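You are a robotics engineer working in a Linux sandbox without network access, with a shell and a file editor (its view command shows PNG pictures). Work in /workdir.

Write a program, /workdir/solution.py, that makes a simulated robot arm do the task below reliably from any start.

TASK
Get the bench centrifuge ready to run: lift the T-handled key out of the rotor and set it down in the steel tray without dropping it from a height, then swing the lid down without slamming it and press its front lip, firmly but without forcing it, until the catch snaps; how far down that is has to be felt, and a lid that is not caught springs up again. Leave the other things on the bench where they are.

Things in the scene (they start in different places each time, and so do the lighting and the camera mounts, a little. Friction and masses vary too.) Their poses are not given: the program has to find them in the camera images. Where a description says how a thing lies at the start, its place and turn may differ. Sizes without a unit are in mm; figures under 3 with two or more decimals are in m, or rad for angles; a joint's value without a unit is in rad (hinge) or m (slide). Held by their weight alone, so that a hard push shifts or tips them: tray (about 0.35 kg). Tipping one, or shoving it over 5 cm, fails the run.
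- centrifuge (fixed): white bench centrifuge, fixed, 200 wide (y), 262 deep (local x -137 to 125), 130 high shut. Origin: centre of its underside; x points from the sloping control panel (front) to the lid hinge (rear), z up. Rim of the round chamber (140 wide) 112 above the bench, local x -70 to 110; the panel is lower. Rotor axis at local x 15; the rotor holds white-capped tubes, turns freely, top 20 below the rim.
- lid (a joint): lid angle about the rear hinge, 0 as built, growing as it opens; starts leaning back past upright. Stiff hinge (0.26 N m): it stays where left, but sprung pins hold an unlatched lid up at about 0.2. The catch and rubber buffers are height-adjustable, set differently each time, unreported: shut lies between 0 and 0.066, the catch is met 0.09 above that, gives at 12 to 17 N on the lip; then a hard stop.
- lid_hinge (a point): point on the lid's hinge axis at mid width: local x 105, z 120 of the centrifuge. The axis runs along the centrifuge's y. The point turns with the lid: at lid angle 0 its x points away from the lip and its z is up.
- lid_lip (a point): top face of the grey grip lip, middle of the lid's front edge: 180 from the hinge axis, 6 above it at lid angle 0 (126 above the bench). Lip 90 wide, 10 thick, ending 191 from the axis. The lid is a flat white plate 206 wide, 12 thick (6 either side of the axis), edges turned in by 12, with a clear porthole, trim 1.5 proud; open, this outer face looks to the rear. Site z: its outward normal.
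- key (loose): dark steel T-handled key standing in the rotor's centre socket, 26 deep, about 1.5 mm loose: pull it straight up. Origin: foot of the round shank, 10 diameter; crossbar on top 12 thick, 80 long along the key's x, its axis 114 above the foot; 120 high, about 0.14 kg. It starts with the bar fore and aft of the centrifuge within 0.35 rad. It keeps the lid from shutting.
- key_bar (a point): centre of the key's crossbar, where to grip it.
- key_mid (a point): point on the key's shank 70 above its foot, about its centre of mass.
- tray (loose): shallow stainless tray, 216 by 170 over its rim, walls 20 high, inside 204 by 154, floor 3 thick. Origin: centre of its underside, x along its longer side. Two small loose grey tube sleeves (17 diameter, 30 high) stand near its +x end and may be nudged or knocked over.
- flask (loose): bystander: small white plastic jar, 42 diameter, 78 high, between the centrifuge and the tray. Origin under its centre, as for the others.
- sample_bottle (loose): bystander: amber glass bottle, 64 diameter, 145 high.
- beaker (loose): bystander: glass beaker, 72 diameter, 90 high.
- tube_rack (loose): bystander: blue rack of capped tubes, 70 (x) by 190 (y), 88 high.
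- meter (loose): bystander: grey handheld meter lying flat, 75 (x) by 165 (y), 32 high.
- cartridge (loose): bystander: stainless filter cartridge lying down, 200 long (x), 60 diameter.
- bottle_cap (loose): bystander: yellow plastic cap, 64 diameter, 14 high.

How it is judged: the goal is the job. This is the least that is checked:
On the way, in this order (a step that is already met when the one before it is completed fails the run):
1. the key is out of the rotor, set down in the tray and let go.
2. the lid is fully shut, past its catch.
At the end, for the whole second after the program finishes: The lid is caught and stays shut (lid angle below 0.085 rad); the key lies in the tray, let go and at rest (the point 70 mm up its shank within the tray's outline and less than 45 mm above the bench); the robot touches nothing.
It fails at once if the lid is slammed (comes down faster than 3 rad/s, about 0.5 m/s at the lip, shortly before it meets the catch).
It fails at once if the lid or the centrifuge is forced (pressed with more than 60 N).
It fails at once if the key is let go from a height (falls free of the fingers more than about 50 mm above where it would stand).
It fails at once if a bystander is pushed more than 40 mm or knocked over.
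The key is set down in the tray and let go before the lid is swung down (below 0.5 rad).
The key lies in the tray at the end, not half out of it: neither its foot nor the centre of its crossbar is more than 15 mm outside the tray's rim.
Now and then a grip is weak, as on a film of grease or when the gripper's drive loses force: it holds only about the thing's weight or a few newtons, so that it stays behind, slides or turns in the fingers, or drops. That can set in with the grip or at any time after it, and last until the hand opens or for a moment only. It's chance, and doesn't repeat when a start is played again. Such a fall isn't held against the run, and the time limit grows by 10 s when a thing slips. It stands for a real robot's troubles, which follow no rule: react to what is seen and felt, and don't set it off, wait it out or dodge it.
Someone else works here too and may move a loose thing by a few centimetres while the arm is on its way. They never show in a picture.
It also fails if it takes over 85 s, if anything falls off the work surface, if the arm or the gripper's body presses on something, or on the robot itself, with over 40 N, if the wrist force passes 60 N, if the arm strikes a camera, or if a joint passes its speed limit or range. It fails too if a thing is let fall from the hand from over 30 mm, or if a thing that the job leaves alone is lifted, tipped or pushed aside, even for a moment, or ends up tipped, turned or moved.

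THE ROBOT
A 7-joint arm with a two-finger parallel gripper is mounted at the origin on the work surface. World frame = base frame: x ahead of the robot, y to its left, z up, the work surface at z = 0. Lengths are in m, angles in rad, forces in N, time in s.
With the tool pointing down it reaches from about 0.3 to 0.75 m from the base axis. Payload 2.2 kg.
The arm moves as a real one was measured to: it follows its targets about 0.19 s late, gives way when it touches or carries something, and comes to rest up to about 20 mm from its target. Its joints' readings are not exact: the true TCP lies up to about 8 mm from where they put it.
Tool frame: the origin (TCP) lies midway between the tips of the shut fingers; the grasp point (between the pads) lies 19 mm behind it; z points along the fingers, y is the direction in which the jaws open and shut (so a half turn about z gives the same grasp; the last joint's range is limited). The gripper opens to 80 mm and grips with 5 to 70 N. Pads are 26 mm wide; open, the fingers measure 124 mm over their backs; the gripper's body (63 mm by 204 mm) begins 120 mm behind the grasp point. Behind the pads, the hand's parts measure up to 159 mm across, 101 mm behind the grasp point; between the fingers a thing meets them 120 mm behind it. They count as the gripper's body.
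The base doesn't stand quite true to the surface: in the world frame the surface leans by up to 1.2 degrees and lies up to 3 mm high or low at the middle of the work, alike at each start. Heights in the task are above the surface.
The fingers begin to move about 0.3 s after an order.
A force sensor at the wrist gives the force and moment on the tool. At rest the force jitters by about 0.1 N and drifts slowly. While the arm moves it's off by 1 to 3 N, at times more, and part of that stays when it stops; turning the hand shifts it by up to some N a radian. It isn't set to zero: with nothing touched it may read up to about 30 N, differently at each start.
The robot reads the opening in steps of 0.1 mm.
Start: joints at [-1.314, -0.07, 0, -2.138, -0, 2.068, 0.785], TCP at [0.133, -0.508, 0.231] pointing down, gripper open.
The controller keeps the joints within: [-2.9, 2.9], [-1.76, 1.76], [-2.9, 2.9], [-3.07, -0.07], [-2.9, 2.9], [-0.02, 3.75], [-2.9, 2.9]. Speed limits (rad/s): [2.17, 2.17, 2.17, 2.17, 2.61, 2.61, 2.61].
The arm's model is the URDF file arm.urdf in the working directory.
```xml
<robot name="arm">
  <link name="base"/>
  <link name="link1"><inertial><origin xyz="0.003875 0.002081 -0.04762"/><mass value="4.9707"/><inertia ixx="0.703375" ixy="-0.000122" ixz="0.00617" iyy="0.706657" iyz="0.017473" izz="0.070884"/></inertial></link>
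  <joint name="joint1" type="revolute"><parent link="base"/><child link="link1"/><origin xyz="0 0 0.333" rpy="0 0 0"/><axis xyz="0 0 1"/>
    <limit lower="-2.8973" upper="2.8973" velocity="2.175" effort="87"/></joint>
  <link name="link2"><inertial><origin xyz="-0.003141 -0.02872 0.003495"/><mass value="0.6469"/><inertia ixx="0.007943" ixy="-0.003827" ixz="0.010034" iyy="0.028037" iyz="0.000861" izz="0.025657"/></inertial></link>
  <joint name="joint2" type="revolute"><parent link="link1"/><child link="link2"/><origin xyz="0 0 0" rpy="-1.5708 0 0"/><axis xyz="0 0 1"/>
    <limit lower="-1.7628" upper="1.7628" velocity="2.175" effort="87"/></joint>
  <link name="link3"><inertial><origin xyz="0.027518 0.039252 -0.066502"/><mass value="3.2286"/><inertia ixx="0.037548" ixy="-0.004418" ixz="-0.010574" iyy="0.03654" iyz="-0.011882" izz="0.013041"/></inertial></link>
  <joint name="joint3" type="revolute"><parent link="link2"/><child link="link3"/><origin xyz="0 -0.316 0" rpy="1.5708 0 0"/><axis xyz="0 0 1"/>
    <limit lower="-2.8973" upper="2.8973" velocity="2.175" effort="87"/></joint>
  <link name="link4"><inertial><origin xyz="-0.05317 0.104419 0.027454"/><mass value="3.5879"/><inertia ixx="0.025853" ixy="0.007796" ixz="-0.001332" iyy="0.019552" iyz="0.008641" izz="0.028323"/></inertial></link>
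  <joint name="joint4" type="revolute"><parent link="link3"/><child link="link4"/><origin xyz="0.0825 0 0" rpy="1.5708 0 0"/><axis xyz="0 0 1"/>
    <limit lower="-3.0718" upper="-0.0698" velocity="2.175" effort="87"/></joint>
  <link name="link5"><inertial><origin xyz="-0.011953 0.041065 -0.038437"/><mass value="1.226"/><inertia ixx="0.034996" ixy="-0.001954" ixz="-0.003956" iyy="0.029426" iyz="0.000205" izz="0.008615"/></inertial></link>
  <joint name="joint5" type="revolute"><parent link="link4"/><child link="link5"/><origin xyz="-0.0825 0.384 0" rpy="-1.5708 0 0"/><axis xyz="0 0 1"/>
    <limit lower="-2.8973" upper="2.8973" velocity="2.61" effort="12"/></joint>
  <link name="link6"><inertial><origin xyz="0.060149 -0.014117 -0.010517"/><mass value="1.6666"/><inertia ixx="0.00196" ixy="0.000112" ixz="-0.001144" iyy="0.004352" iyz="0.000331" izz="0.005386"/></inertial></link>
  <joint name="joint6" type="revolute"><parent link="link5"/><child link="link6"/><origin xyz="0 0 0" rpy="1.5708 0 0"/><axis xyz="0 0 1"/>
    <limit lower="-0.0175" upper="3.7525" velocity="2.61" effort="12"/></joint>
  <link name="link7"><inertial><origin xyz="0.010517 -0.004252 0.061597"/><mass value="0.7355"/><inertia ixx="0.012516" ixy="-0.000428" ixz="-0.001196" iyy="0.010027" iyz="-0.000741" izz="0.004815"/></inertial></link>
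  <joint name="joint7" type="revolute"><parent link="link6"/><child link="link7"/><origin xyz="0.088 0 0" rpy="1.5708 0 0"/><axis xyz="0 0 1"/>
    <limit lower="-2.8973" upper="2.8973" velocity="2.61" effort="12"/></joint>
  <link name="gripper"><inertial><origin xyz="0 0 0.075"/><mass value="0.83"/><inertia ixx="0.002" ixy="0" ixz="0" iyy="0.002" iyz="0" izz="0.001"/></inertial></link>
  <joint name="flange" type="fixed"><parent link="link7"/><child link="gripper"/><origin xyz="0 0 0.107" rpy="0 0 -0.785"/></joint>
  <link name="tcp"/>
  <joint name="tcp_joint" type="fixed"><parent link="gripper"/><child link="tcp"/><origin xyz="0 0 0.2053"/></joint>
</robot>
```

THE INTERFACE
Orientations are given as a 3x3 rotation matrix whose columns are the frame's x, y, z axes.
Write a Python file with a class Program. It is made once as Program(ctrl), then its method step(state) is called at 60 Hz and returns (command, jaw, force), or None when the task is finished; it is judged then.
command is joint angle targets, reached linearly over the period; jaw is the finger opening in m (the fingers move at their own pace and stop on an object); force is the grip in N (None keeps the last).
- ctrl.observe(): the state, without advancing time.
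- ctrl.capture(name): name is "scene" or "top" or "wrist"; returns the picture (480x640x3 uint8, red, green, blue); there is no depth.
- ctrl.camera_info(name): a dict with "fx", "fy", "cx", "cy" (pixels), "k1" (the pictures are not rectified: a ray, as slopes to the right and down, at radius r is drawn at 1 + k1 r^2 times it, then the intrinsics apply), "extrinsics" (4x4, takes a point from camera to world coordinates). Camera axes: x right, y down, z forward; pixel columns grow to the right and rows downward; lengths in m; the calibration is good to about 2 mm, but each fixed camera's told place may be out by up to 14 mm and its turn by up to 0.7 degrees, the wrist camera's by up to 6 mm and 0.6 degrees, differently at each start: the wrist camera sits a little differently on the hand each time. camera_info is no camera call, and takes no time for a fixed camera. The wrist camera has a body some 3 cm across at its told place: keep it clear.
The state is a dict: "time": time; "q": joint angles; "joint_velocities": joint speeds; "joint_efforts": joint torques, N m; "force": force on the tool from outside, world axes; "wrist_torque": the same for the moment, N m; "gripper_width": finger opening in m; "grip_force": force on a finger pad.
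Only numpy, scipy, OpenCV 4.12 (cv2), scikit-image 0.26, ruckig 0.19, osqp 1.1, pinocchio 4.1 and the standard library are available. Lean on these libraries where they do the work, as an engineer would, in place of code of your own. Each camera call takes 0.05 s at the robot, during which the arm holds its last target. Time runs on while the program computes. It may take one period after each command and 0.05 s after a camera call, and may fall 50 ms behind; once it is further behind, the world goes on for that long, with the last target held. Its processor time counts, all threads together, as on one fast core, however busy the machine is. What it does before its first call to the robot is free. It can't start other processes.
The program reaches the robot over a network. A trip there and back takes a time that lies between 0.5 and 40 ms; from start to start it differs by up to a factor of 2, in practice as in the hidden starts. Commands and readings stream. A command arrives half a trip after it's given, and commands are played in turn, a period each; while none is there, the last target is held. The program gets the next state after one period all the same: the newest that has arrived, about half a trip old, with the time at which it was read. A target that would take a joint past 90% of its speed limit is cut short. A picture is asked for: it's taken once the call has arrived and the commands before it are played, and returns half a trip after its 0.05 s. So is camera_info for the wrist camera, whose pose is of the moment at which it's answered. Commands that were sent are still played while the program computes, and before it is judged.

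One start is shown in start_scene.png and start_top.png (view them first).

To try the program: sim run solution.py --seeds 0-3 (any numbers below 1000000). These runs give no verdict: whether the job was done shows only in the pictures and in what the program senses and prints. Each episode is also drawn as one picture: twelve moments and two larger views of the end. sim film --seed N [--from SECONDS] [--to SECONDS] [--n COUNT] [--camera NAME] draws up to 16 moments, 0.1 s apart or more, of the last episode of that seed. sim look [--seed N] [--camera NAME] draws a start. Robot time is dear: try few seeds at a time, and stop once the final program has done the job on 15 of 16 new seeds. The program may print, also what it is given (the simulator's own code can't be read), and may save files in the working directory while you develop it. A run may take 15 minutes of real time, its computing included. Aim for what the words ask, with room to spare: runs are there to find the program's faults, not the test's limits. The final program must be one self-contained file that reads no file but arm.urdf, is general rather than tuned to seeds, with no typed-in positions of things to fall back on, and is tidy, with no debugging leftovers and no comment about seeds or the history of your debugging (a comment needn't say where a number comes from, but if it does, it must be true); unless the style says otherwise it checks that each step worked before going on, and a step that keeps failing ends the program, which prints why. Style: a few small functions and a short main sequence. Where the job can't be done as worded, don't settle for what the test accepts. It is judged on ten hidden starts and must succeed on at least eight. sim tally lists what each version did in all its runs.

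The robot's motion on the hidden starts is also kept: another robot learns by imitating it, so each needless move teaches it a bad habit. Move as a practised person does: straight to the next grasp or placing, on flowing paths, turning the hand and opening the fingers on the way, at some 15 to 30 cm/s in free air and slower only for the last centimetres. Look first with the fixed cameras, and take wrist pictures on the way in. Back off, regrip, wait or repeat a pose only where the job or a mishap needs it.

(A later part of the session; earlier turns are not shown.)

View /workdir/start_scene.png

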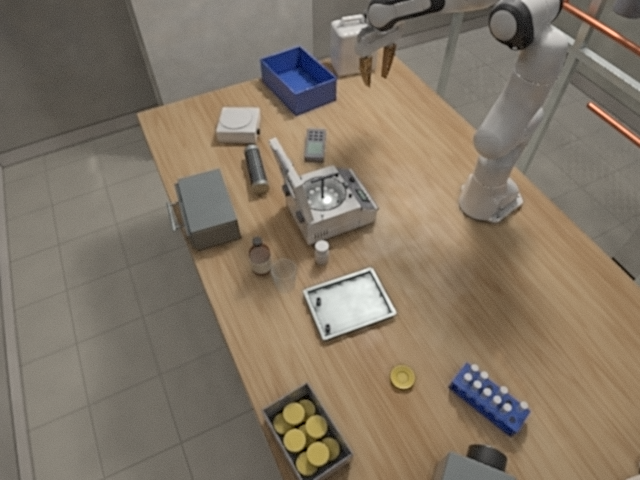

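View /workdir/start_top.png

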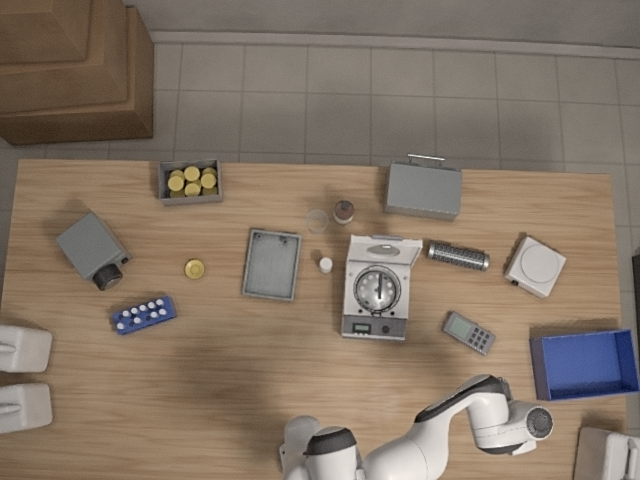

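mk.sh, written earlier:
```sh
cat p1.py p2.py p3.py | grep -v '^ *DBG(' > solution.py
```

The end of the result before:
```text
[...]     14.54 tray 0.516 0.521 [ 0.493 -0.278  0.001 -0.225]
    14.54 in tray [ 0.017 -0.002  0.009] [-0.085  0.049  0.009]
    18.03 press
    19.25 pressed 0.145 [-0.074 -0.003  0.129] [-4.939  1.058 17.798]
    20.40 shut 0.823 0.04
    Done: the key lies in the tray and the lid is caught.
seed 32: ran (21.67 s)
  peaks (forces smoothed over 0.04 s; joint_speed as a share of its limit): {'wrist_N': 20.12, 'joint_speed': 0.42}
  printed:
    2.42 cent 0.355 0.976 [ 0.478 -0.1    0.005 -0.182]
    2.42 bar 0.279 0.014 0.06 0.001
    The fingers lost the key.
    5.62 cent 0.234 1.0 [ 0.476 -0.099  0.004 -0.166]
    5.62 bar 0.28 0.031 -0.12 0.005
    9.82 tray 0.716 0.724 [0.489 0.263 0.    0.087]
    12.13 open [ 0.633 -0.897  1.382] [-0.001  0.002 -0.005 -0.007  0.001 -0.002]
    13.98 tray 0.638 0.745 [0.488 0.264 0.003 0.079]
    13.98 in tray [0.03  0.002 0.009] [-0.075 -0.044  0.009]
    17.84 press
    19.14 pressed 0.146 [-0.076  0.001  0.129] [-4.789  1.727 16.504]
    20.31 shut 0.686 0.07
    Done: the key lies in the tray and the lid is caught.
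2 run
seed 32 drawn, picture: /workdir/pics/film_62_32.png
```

```bash
cd /workdir; python3 sh.py 32 3.9 7.4 6; sed -i 's/score > 0.2 and share > 0.45/score > 0.15 and share > 0.65/' p1.py; bash mk.sh; grep -n 'DBG\|seed' solution.py; sim run solution.py --seeds 100-107
```

```text
3.91 [ 499. -103.  167.] [ 501.6 -104.5  165.4] [0.8 0.5 0.6] w16.0 g0.0
4.01 [ 499. -103.  167.] [ 501.6 -104.5  165.4] [0.7 0.6 0.7] w8.6 g40.0
4.11 [ 499. -103.  169.] [ 501.6 -104.5  165.4] [0.7 0.4 0.6] w8.6 g40.0
4.21 [ 499. -103.  177.] [ 501.6 -104.5  165.6] [ 0.6  0.6 -0.1] w9.5 g8.6
4.31 [ 499. -103.  187.] [ 501.6 -104.4  167.3] [ 0.6  0.4 -0.7] w9.9 g6.1
4.41 [ 499. -103.  197.] [ 500.3 -103.9  172. ] [ 0.6 -0.4 -0.8] w9.9 g6.1
4.51 [ 499. -103.  211.] [ 498.4 -102.9  179.1] [ 0.4 -0.1 -0.4] w9.6 g6.0
4.61 [ 499. -103.  229.] [ 498.5 -102.3  190.8] [ 0.   0.7 -0.5] w2.2 g0.0
4.71 [ 499. -103.  249.] [ 498.1 -101.3  204.5] [ 0.7  0.7 -0.3] w0.5 g0.0
4.81 [ 499. -103.  263.] [ 497.7 -100.1  220.4] [1.1 0.5 0.2] w0.5 g0.0
4.91 [ 499. -103.  269.] [497.5 -99.  237.7] [0.6 0.1 1.1] w0.5 g0.0
5.01 [ 499. -103.  270.] [497.5 -98.4 253.5] [0.3 0.  0.1] w5.2 g0.0
5.11 [ 499. -103.  270.] [497.5 -98.2 264.8] [-0.   0.3  1.3] w14.5 g0.0
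5.21 [ 499. -103.  270.] [497.8 -98.4 270.7] [0.4 0.4 0.7] w24.4 g0.0
5.31 [ 496. -103.  269.] [498.2 -98.8 272.7] [0.6 0.3 0.5] w34.4 g0.0
5.41 [ 486. -101.  264.] [498.1 -99.4 272.8] [0.5 0.5 0.1] w44.4 g0.0
5.51 [472. -98. 258.] [ 496.2 -100.4  271.3] [0.6 0.8 0.4] w53.7 g0.0
5.61 [460. -96. 253.] [ 490.  -101.   267.4] [1.  0.1 0.4] w49.1 g0.0
5.77 [454. -96. 249.] [ 474.3 -100.   259.6] [ 0.4 -0.3  0.4] w45.3 g0.0
5.87 [456. -97. 242.] [465.3 -99.  256. ] [1.1 0.4 0.7] w54.6 g0.0
5.97 [466. -99. 232.] [458.4 -98.4 252. ] [0.1 0.6 0.4] w64.5 g0.0
6.07 [ 480. -100.  222.] [456.4 -99.1 246.2] [-0.5  1.1  0.4] w65.0 g0.0
6.17 [ 492. -101.  210.] [ 461.  -101.   238.9] [ 0.2 -0.1  1.8] w56.4 g0.0
6.27 [ 497. -102.  199.] [ 470.3 -102.5  229.6] [-0.2 -0.4  0.4] w46.5 g0.0
6.37 [ 497. -102.  188.] [ 481.1 -103.   218.5] [1.1 0.8 0.1] w40.8 g0.0
6.47 [ 497. -103.  176.] [ 489.7 -103.   206. ] [0.7 0.8 0.3] w40.1 g0.0
6.57 [ 497. -103.  168.] [ 494.3 -103.6  192.8] [0.  0.2 0.9] w40.0 g0.0
6.67 [ 497. -104.  166.] [ 497.3 -104.   181. ] [0.5 0.9 1. ] w40.0 g0.0
6.77 [ 497. -104.  166.] [ 498.9 -104.   171.8] [ 0.3 -0.4 -0.6] w40.0 g0.0
6.87 [ 497. -104.  166.] [ 499.4 -103.9  166.4] [ 0.4 -0.3 -0.8] w38.9 g0.0
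6.97 [ 497. -104.  166.] [ 499.5 -103.8  164.5] [ 0.4 -0.9 -0.5] w30.7 g0.0
7.07 [ 497. -104.  166.] [ 499.5 -103.8  164.5] [ 0.2 -0.7 -0.3] w21.0 g0.2
7.17 [ 497. -104.  166.] [ 499.5 -103.8  164.5] [ 0.3 -1.  -0.2] w11.0 g1.8
7.27 [ 497. -104.  167.] [ 499.5 -103.8  164.5] [ 0.3 -1.   0.2] w6.8 g39.9
7.37 [ 497. -104.  172.] [ 499.5 -103.8  164.6] [ 0.3 -0.8 -0.3] w6.8 g39.9
seed 100: ran (18.17 s, 0.06 s of it while the program computed)
  peaks (forces smoothed over 0.04 s; joint_speed as a share of its limit): {'wrist_N': 21.55, 'joint_speed': 0.58}
  printed:
    Done: the key lies in the tray and the lid is caught.
seed 101: ran (18.04 s, 0.06 s of it while the program computed)
  peaks (forces smoothed over 0.04 s; joint_speed as a share of its limit): {'wrist_N': 20.89, 'joint_speed': 0.59}
  printed:
    Done: the key lies in the tray and the lid is caught.
seed 102: ran (19.31 s, 0.05 s of it while the program computed)
  peaks (forces smoothed over 0.04 s; joint_speed as a share of its limit): {'wrist_N': 20.57, 'joint_speed': 0.49}
  printed:
    Done: the key lies in the tray and the lid is caught.
seed 103: ran (19.21 s, 0.06 s of it while the program computed)
  peaks (forces smoothed over 0.04 s; joint_speed as a share of its limit): {'wrist_N': 21.34, 'joint_speed': 0.5}
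  printed:
    Done: the key lies in the tray and the lid is caught.
seed 104: ran (20.48 s, 0.05 s of it while the program computed)
  peaks (forces smoothed over 0.04 s; joint_speed as a share of its limit): {'wrist_N': 20.31, 'joint_speed': 0.5}
  printed:
    Done: the key lies in the tray and the lid is caught.
seed 105: ran (22.17 s, 0.05 s of it while the program computed)
  peaks (forces smoothed over 0.04 s; joint_speed as a share of its limit): {'wrist_N': 21.31, 'joint_speed': 0.5}
  printed:
    Done: the key lies in the tray and the lid is caught.
seed 106: ran (17.74 s, 0.07 s of it while the program computed)
  peaks (forces smoothed over 0.04 s; joint_speed as a share of its limit): {'wrist_N': 21.56, 'joint_speed': 0.7}
  printed:
    Done: the key lies in the tray and the lid is caught.
seed 107: ran (18.14 s, 0.05 s of it while the program computed)
  peaks (forces smoothed over 0.04 s; joint_speed as a share of its limit): {'wrist_N': 22.59, 'joint_speed': 0.72}
  printed:
    Done: the key lies in the tray and the lid is caught.
seed 100 drawn, picture: /workdir/pics/film_70_100.png
seed 101 drawn, picture: /workdir/pics/film_70_101.png
seed 102 drawn, picture: /workdir/pics/film_70_102.png
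seed 103 drawn, picture: /workdir/pics/film_70_103.png
seed 104 drawn, picture: /workdir/pics/film_70_104.png
seed 105 drawn, picture: /workdir/pics/film_70_105.png
seed 106 drawn, picture: /workdir/pics/film_70_106.png
seed 107 drawn, picture: /workdir/pics/film_70_107.png
8 run
```

```bash
cd /workdir; sim run solution.py --seeds 108-115 | grep -v drawn; python3 - <<'E'
import cv2,glob,numpy as np
A=[];B=[]
for s in range(100,116):
    im=cv2.imread(glob.glob(f'pics/film_*_{s}.png')[0])
    a=cv2.resize(im[830:1030,720:1080],None,fx=1.35,fy=1.35,interpolation=cv2.INTER_CUBIC);cv2.putText(a,str(s),(5,20),0,.6,(0,255,255),2);A.append(a)
    d=cv2.absdiff(im[:225,:300],im[450:675,900:])[20:,60:270];B.append(cv2.resize(np.clip(d*3.+im[20:225,60:270]*.3,0,255).astype('u1'),None,fx=2,fy=2))
for n,X in(('m',A),('w',B)):cv2.imwrite(n+'.png',np.vstack([np.hstack(X[i:i+4]) for i in range(0,16,4)]))
E
```

View /workdir/m.png

View /workdir/w.png

```text
seed 108: ran (22.23 s, 0.06 s of it while the program computed)
  peaks (forces smoothed over 0.04 s; joint_speed as a share of its limit): {'wrist_N': 19.86, 'joint_speed': 0.5}
  printed:
    The fingers lost the key.
    Done: the key lies in the tray and the lid is caught.
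seed 109: ran (18.43 s, 0.06 s of it while the program computed)
  peaks (forces smoothed over 0.04 s; joint_speed as a share of its limit): {'wrist_N': 23.55, 'joint_speed': 0.54}
  printed:
    Done: the key lies in the tray and the lid is caught.
seed 110: ran (17.57 s, 0.05 s of it while the program computed)
  peaks (forces smoothed over 0.04 s; joint_speed as a share of its limit): {'wrist_N': 18.95, 'joint_speed': 0.49}
  printed:
    Done: the key lies in the tray and the lid is caught.
seed 111: ran (20.07 s, 0.06 s of it while the program computed)
  peaks (forces smoothed over 0.04 s; joint_speed as a share of its limit): {'wrist_N': 23.08, 'joint_speed': 0.59}
  printed:
    Done: the key lies in the tray and the lid is caught.
seed 112: ran (20.37 s, 0.05 s of it while the program computed)
  peaks (forces smoothed over 0.04 s; joint_speed as a share of its limit): {'wrist_N': 22.78, 'joint_speed': 0.5}
  printed:
    Done: the key lies in the tray and the lid is caught.
seed 113: ran (18.65 s, 0.06 s of it while the program computed)
  peaks (forces smoothed over 0.04 s; joint_speed as a share of its limit): {'wrist_N': 22.64, 'joint_speed': 0.43}
  printed:
    Done: the key lies in the tray and the lid is caught.
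seed 114: ran (17.3 s, 0.05 s of it while the program computed)
  peaks (forces smoothed over 0.04 s; joint_speed as a share of its limit): {'wrist_N': 21.26, 'joint_speed': 0.61}
  printed:
    Done: the key lies in the tray and the lid is caught.
seed 115: ran (18.96 s, 0.05 s of it while the program computed)
  peaks (forces smoothed over 0.04 s; joint_speed as a share of its limit): {'wrist_N': 22.83, 'joint_speed': 0.52}
  printed:
    Done: the key lies in the tray and the lid is caught.
8 run
```

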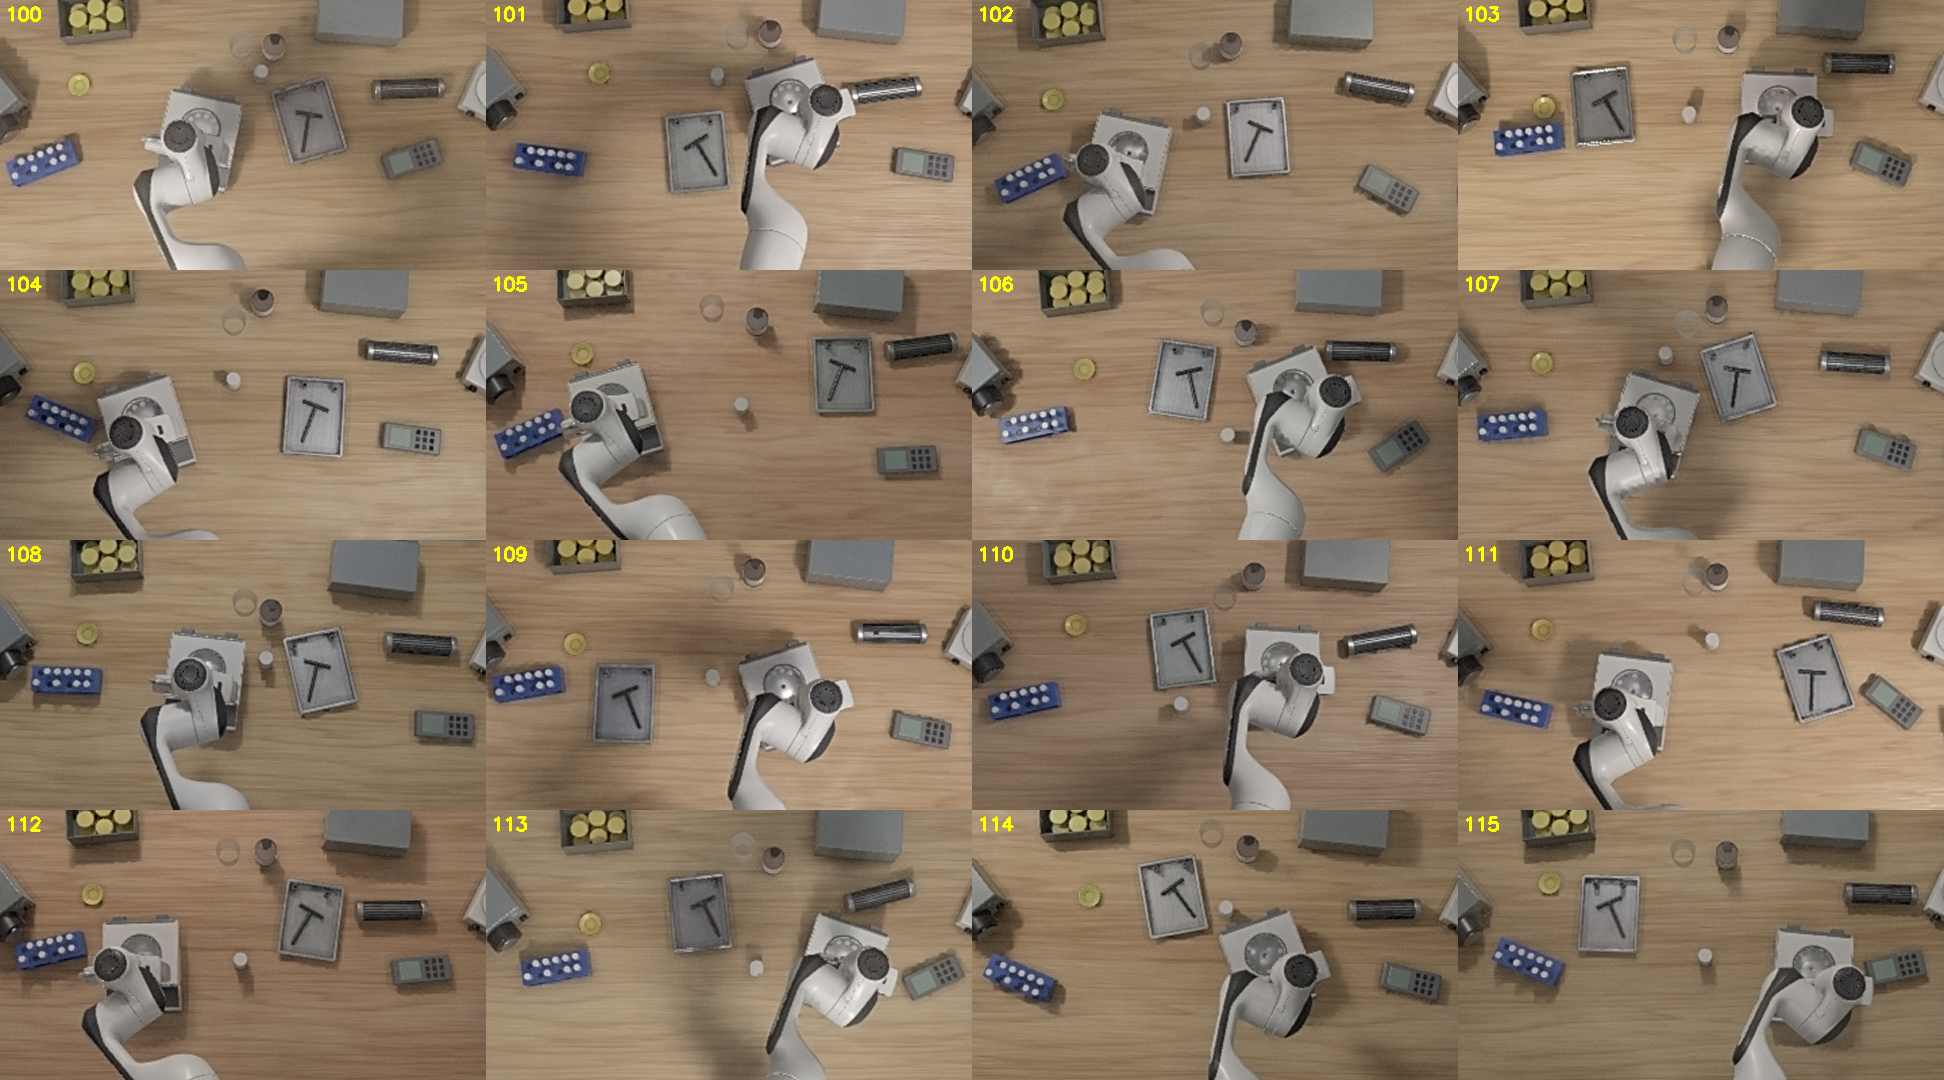

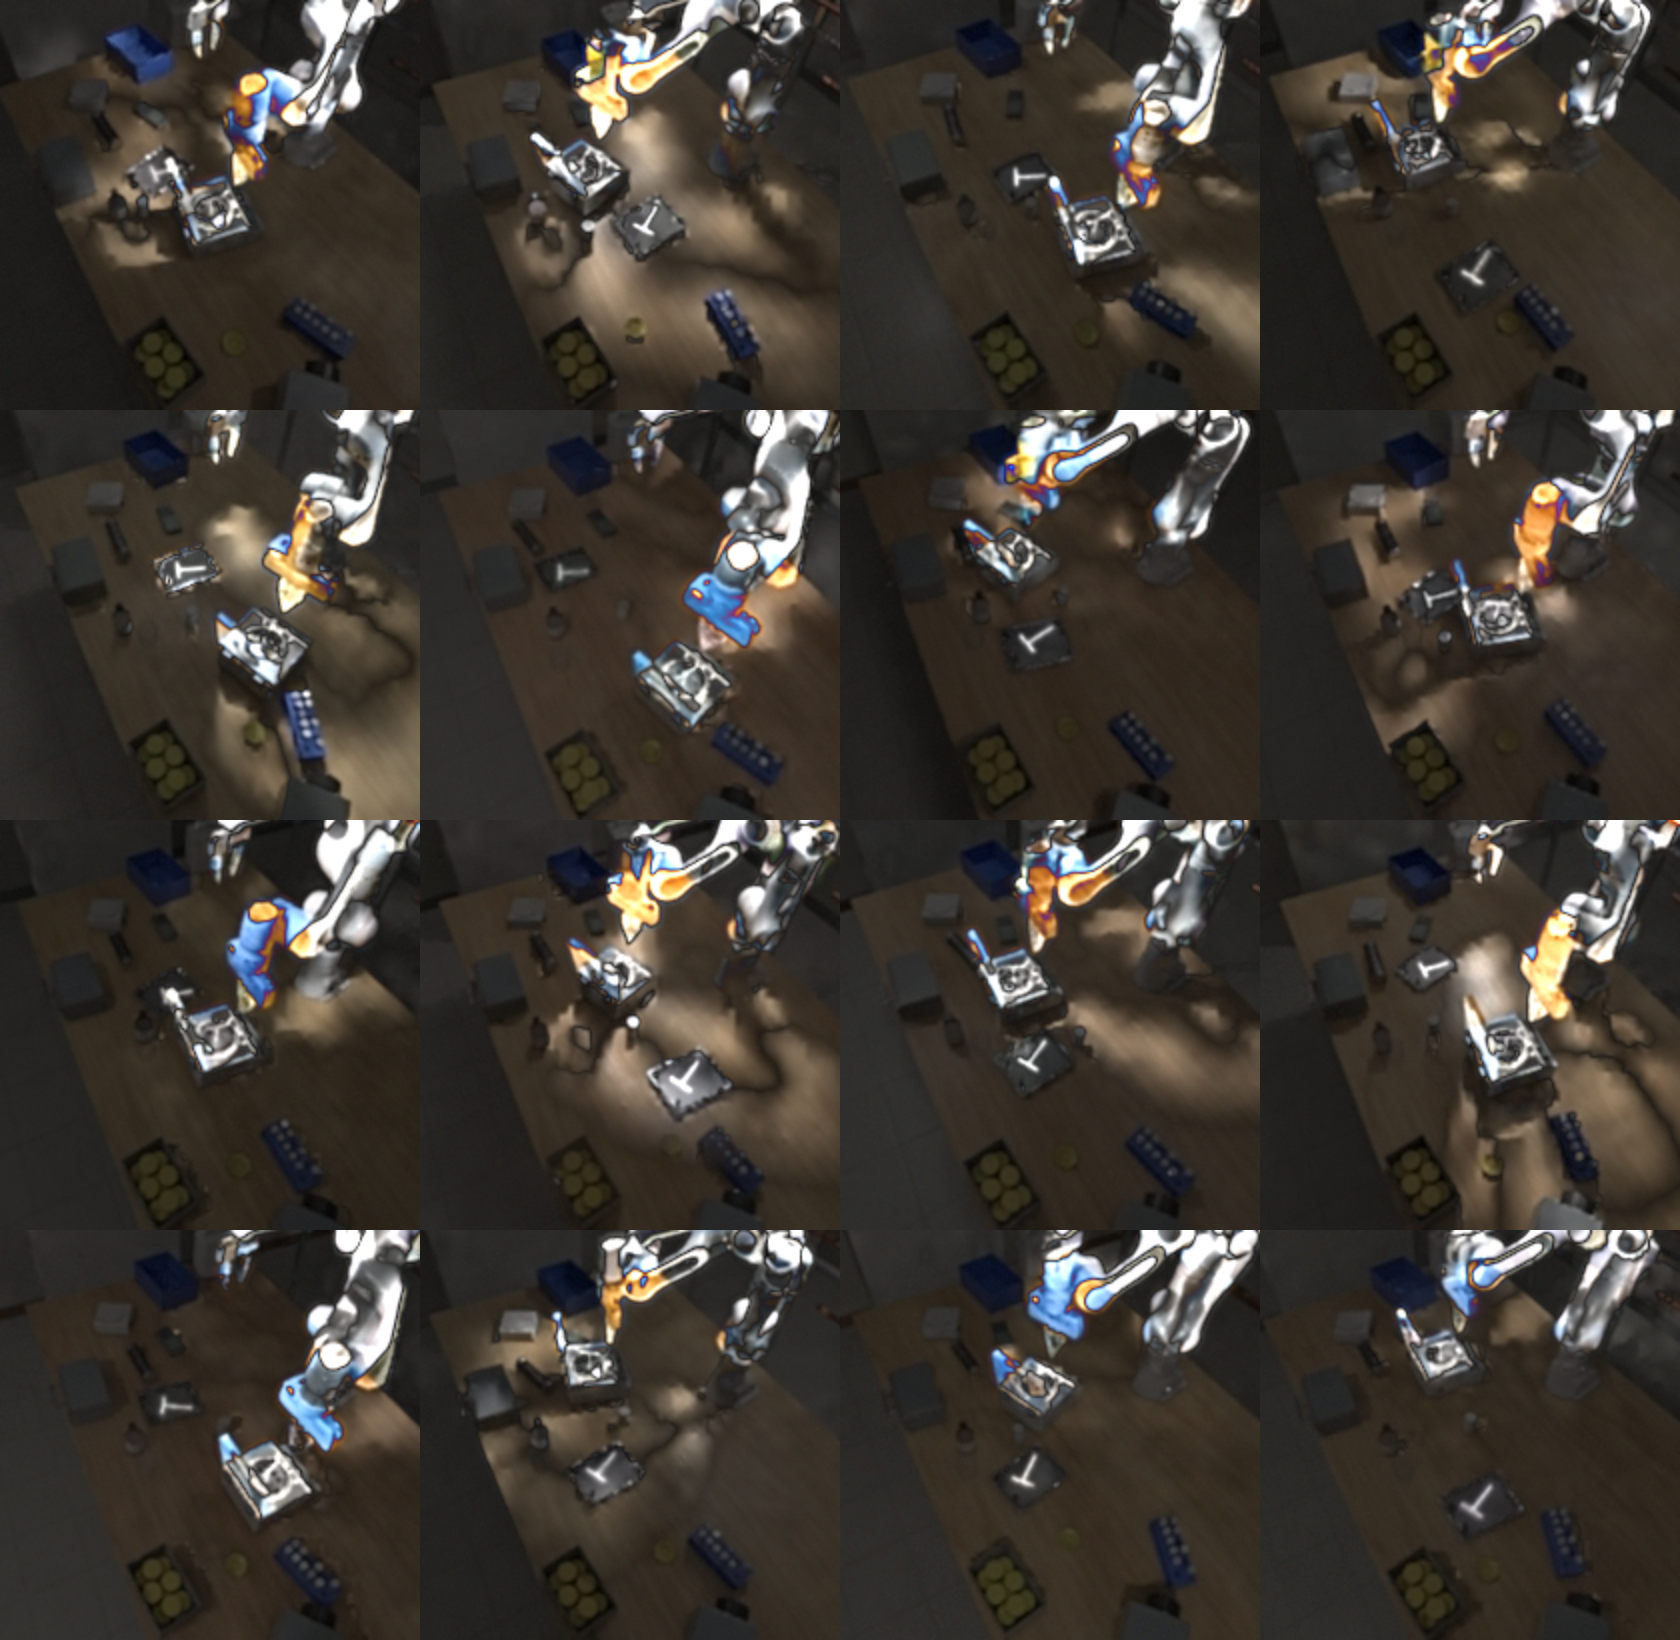

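```bash
cd /workdir; a=$(sim film --seed 104 --from 0 --to 16 --n 8 --camera scene | awk '{print $2}'); b=$(sim film --seed 108 --from 4.2 --to 9.1 --n 8 --camera wrist| awk '{print $2}'); python3 -c "
import cv2,numpy as np
cv2.imwrite('m.png',np.vstack([cv2.imread('$a'),cv2.imread('$b')]))"; sim tally | tail -20; mkdir -p dev; mv cap.py ex.py id.py lib.py p?.py t?.py tune*.py v1.py u.py sh.py ed.py dev.py run.py inj.* weak.py turn.py *.sh o.txt d m_*.png w*.png z.png dev/; ls
```

View /workdir/m.png

```text
versions 1-2: 26 runs
version 3, ex.py: 2 runs, on seeds 7-8; peak wrist force 2 N, highest fall 0 mm, largest shift of a thing to be left alone 0 mm
version 4, run.py: 1 runs, on seeds 0; peak wrist force 37 N, highest fall 0 mm, largest shift of a thing to be left alone 2 mm
version 5, run.py: 3 runs, on seeds 1-3; peak wrist force 22 N, highest fall 0 mm, largest shift of a thing to be left alone 0 mm
version 6, run.py: 6 runs, on seeds 1,11,16,18-19,21; peak wrist force 61 N, highest fall 0 mm, largest shift of a thing to be left alone 0 mm
version 7, run.py: 5 runs, on seeds 1-2,11,16,18; peak wrist force 30 N, highest fall 142 mm, largest shift of a thing to be left alone 72 mm
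version 8, run.py: 4 runs, on seeds 11,16,19,21; peak wrist force 43 N, highest fall 109 mm, largest shift of a thing to be left alone 16 mm
version 9, run.py: 8 runs, on seeds 30-37; peak wrist force 23 N, highest fall 0 mm, largest shift of a thing to be left alone 0 mm
version 10, run.py: 1 runs, on seeds 31; peak wrist force 33 N, highest fall 0 mm, largest shift of a thing to be left alone 0 mm
version 11, run.py: 1 runs, on seeds 18; peak wrist force 22 N, highest fall 0 mm, largest shift of a thing to be left alone 0 mm
version 12, run.py: 3 runs, on seeds 11,21,30; peak wrist force 61 N, highest fall 32 mm, largest shift of a thing to be left alone 0 mm
version 13, run.py: 2 runs, on seeds 11,32; peak wrist force 23 N, highest fall 1 mm, largest shift of a thing to be left alone 0 mm
version 14, solution.py as it stands: 16 runs, on seeds 100-115; peak wrist force 24 N, highest fall 0 mm, largest shift of a thing to be left alone 9 mm
arm.urdf
dev
m.png
pics
solution.py
start_scene.png
start_top.png
```

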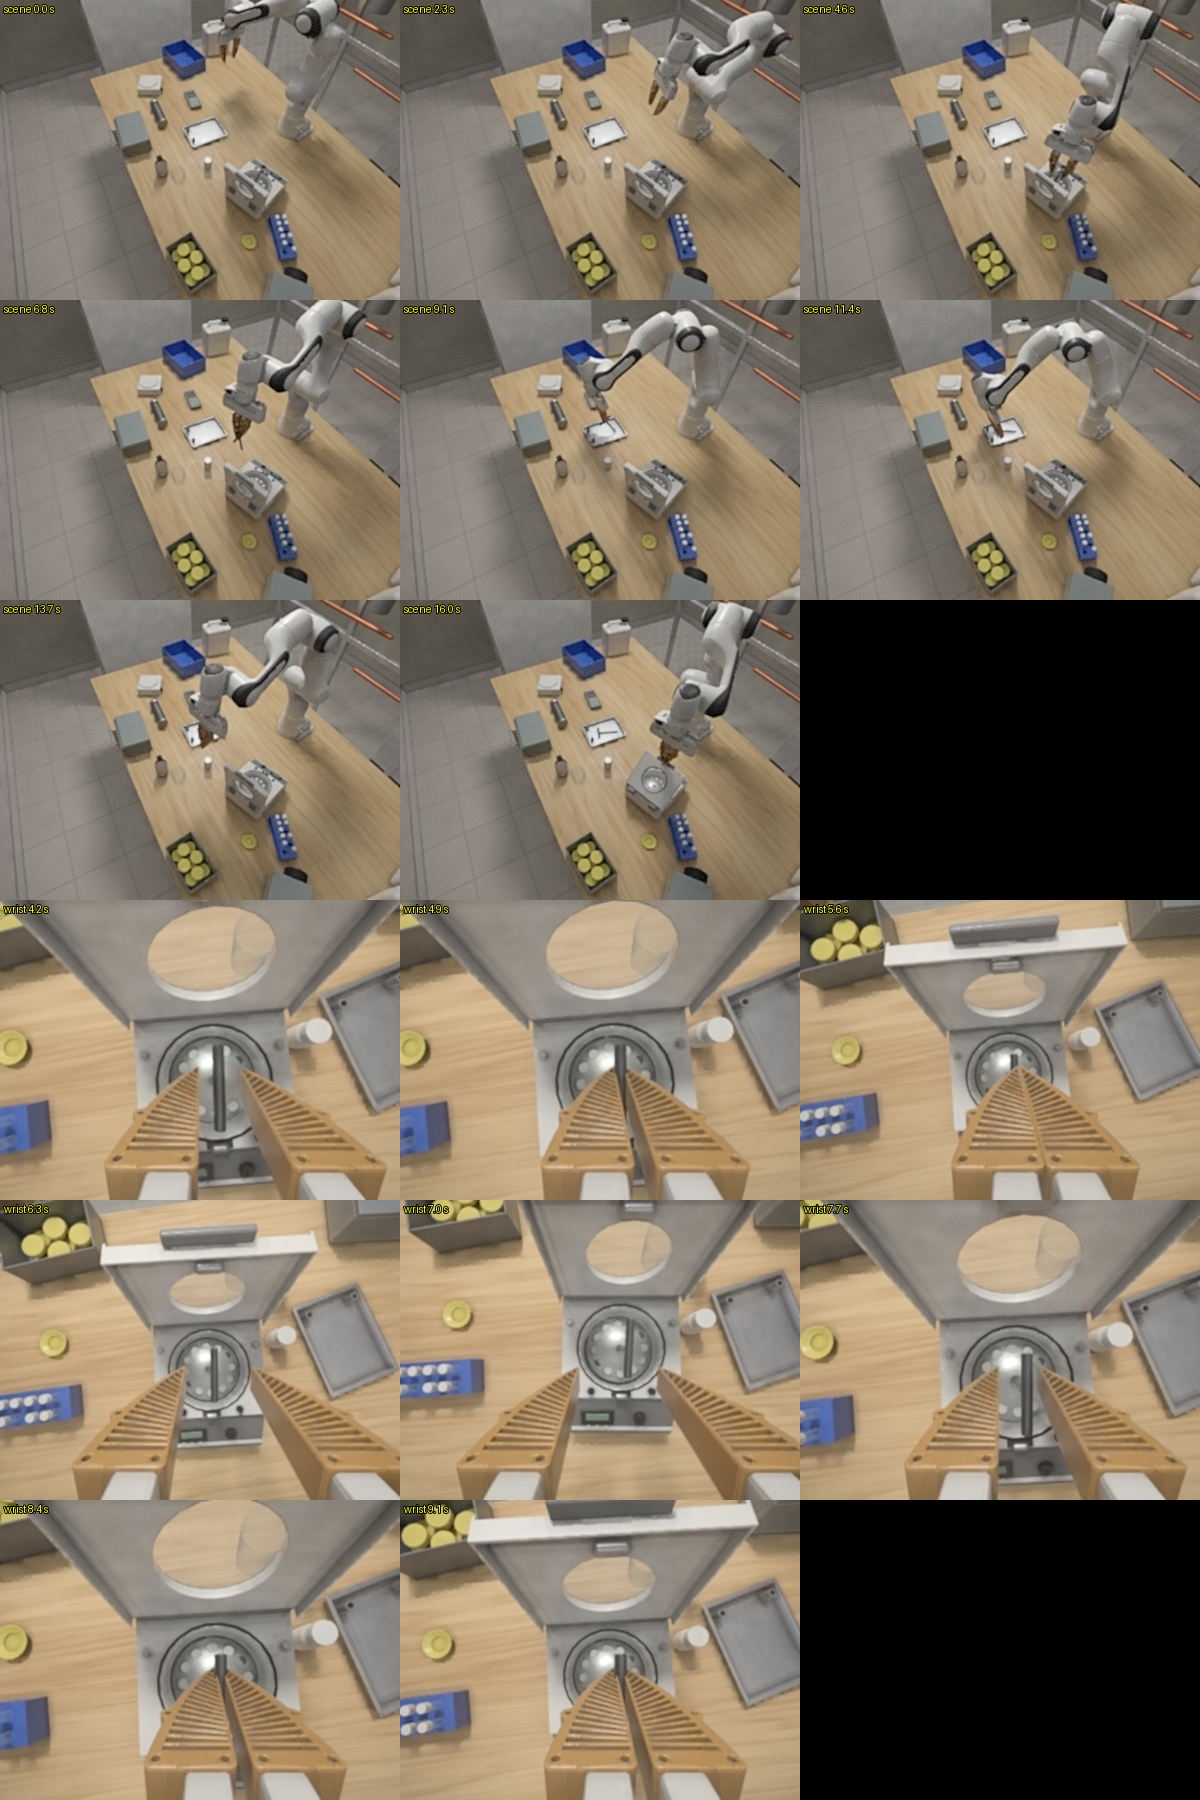

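```bash
cd /workdir; a=$(sim film --seed 104 --from 9.2 --to 12.2 --n 16 --camera wrist | awk '{print $2}'); cp $a m.png
for s in $(seq 100 115); do sim film --seed $s --from 0 --to 16.5 --n 2 --camera top | awk '{print $2}'; done > dev/l.txt; python3 - <<'E'
import cv2,numpy as np
B=[]
for f in open('dev/l.txt').read().split():
    im=cv2.imread(f,0).astype('f4');w=im.shape[1]//2;h=im.shape[0]
    hp=lambda a:np.log(a+20)-cv2.GaussianBlur(np.log(a+20),(0,0),3)
    d=abs(cv2.GaussianBlur(hp(im[:,:w])-hp(im[:,w:]),(0,0),.7));B.append(np.clip(d*900+im[:,:w]*.3,0,255).astype('u1')[int(h*.33):int(h*.8),int(w*.15):int(w*.85)])
cv2.imwrite('dev/w.png',np.vstack([np.hstack(B[i:i+4]) for i in range(0,16,4)]))
E
```

View /workdir/m.png

View /workdir/dev/w.png

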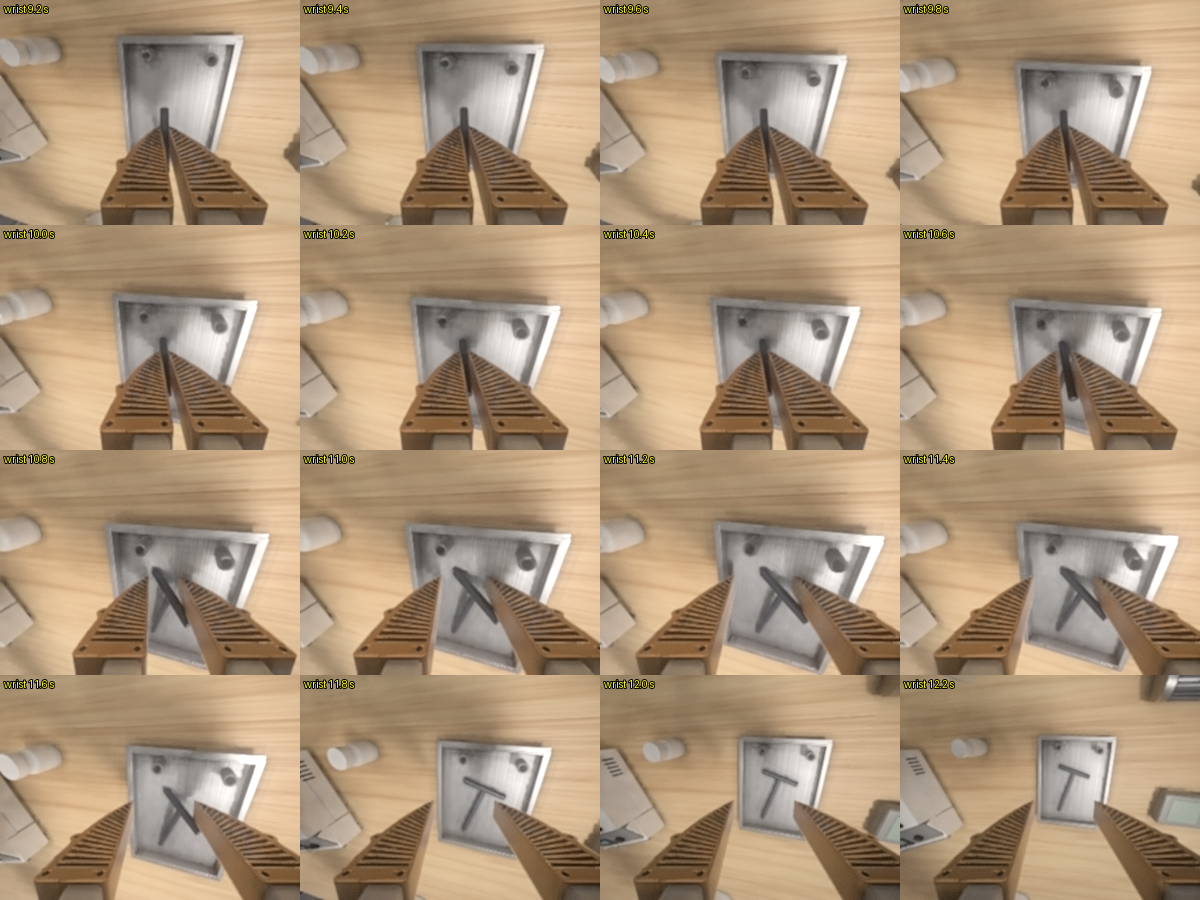

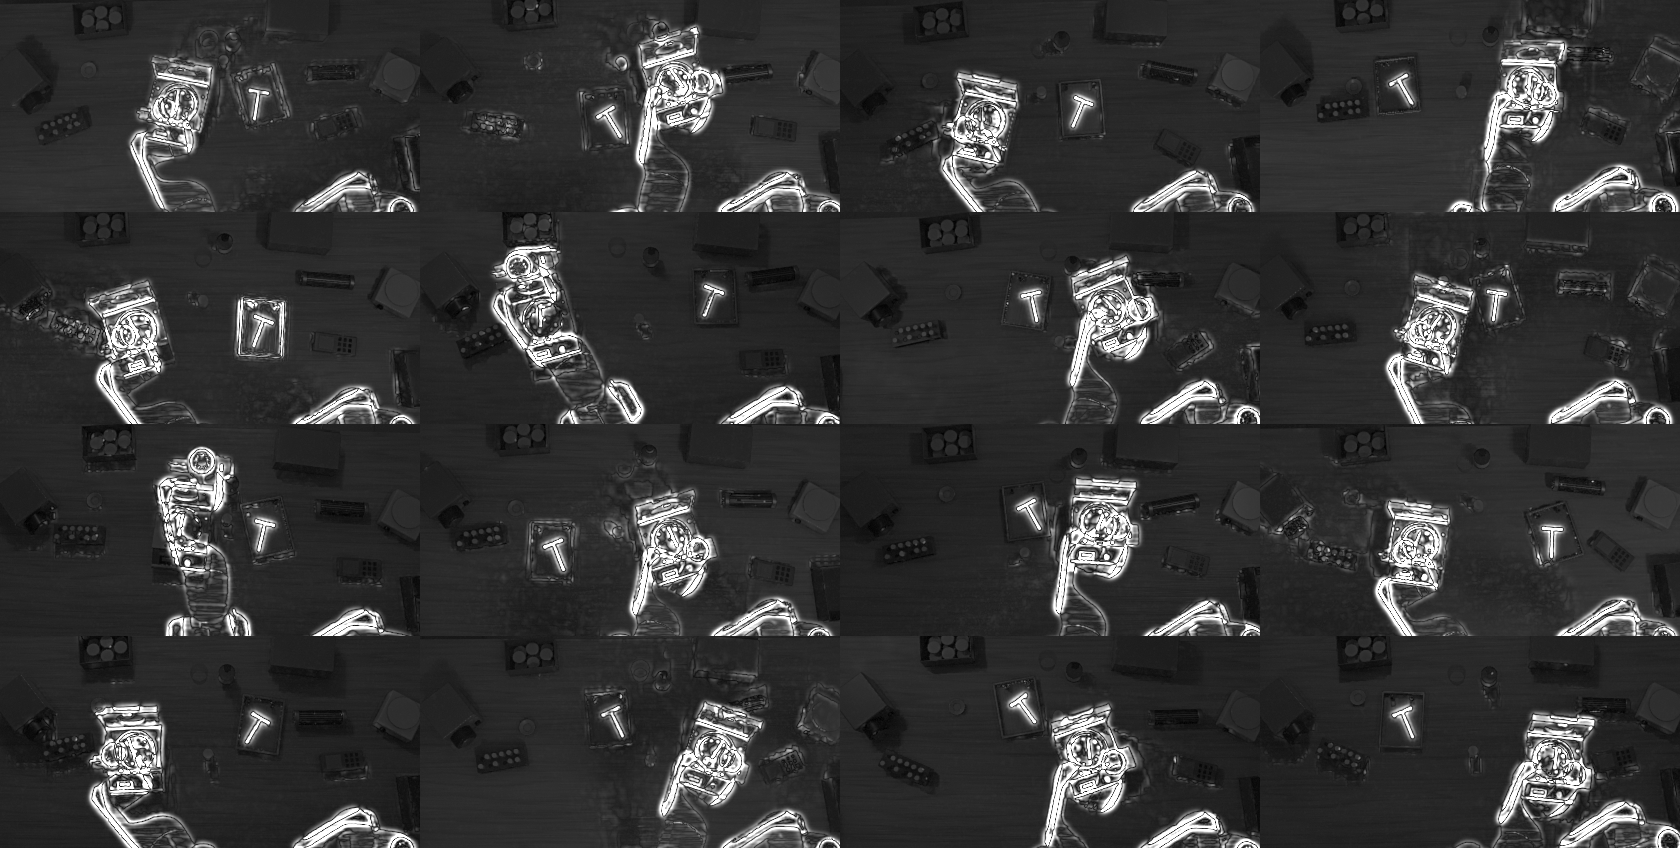

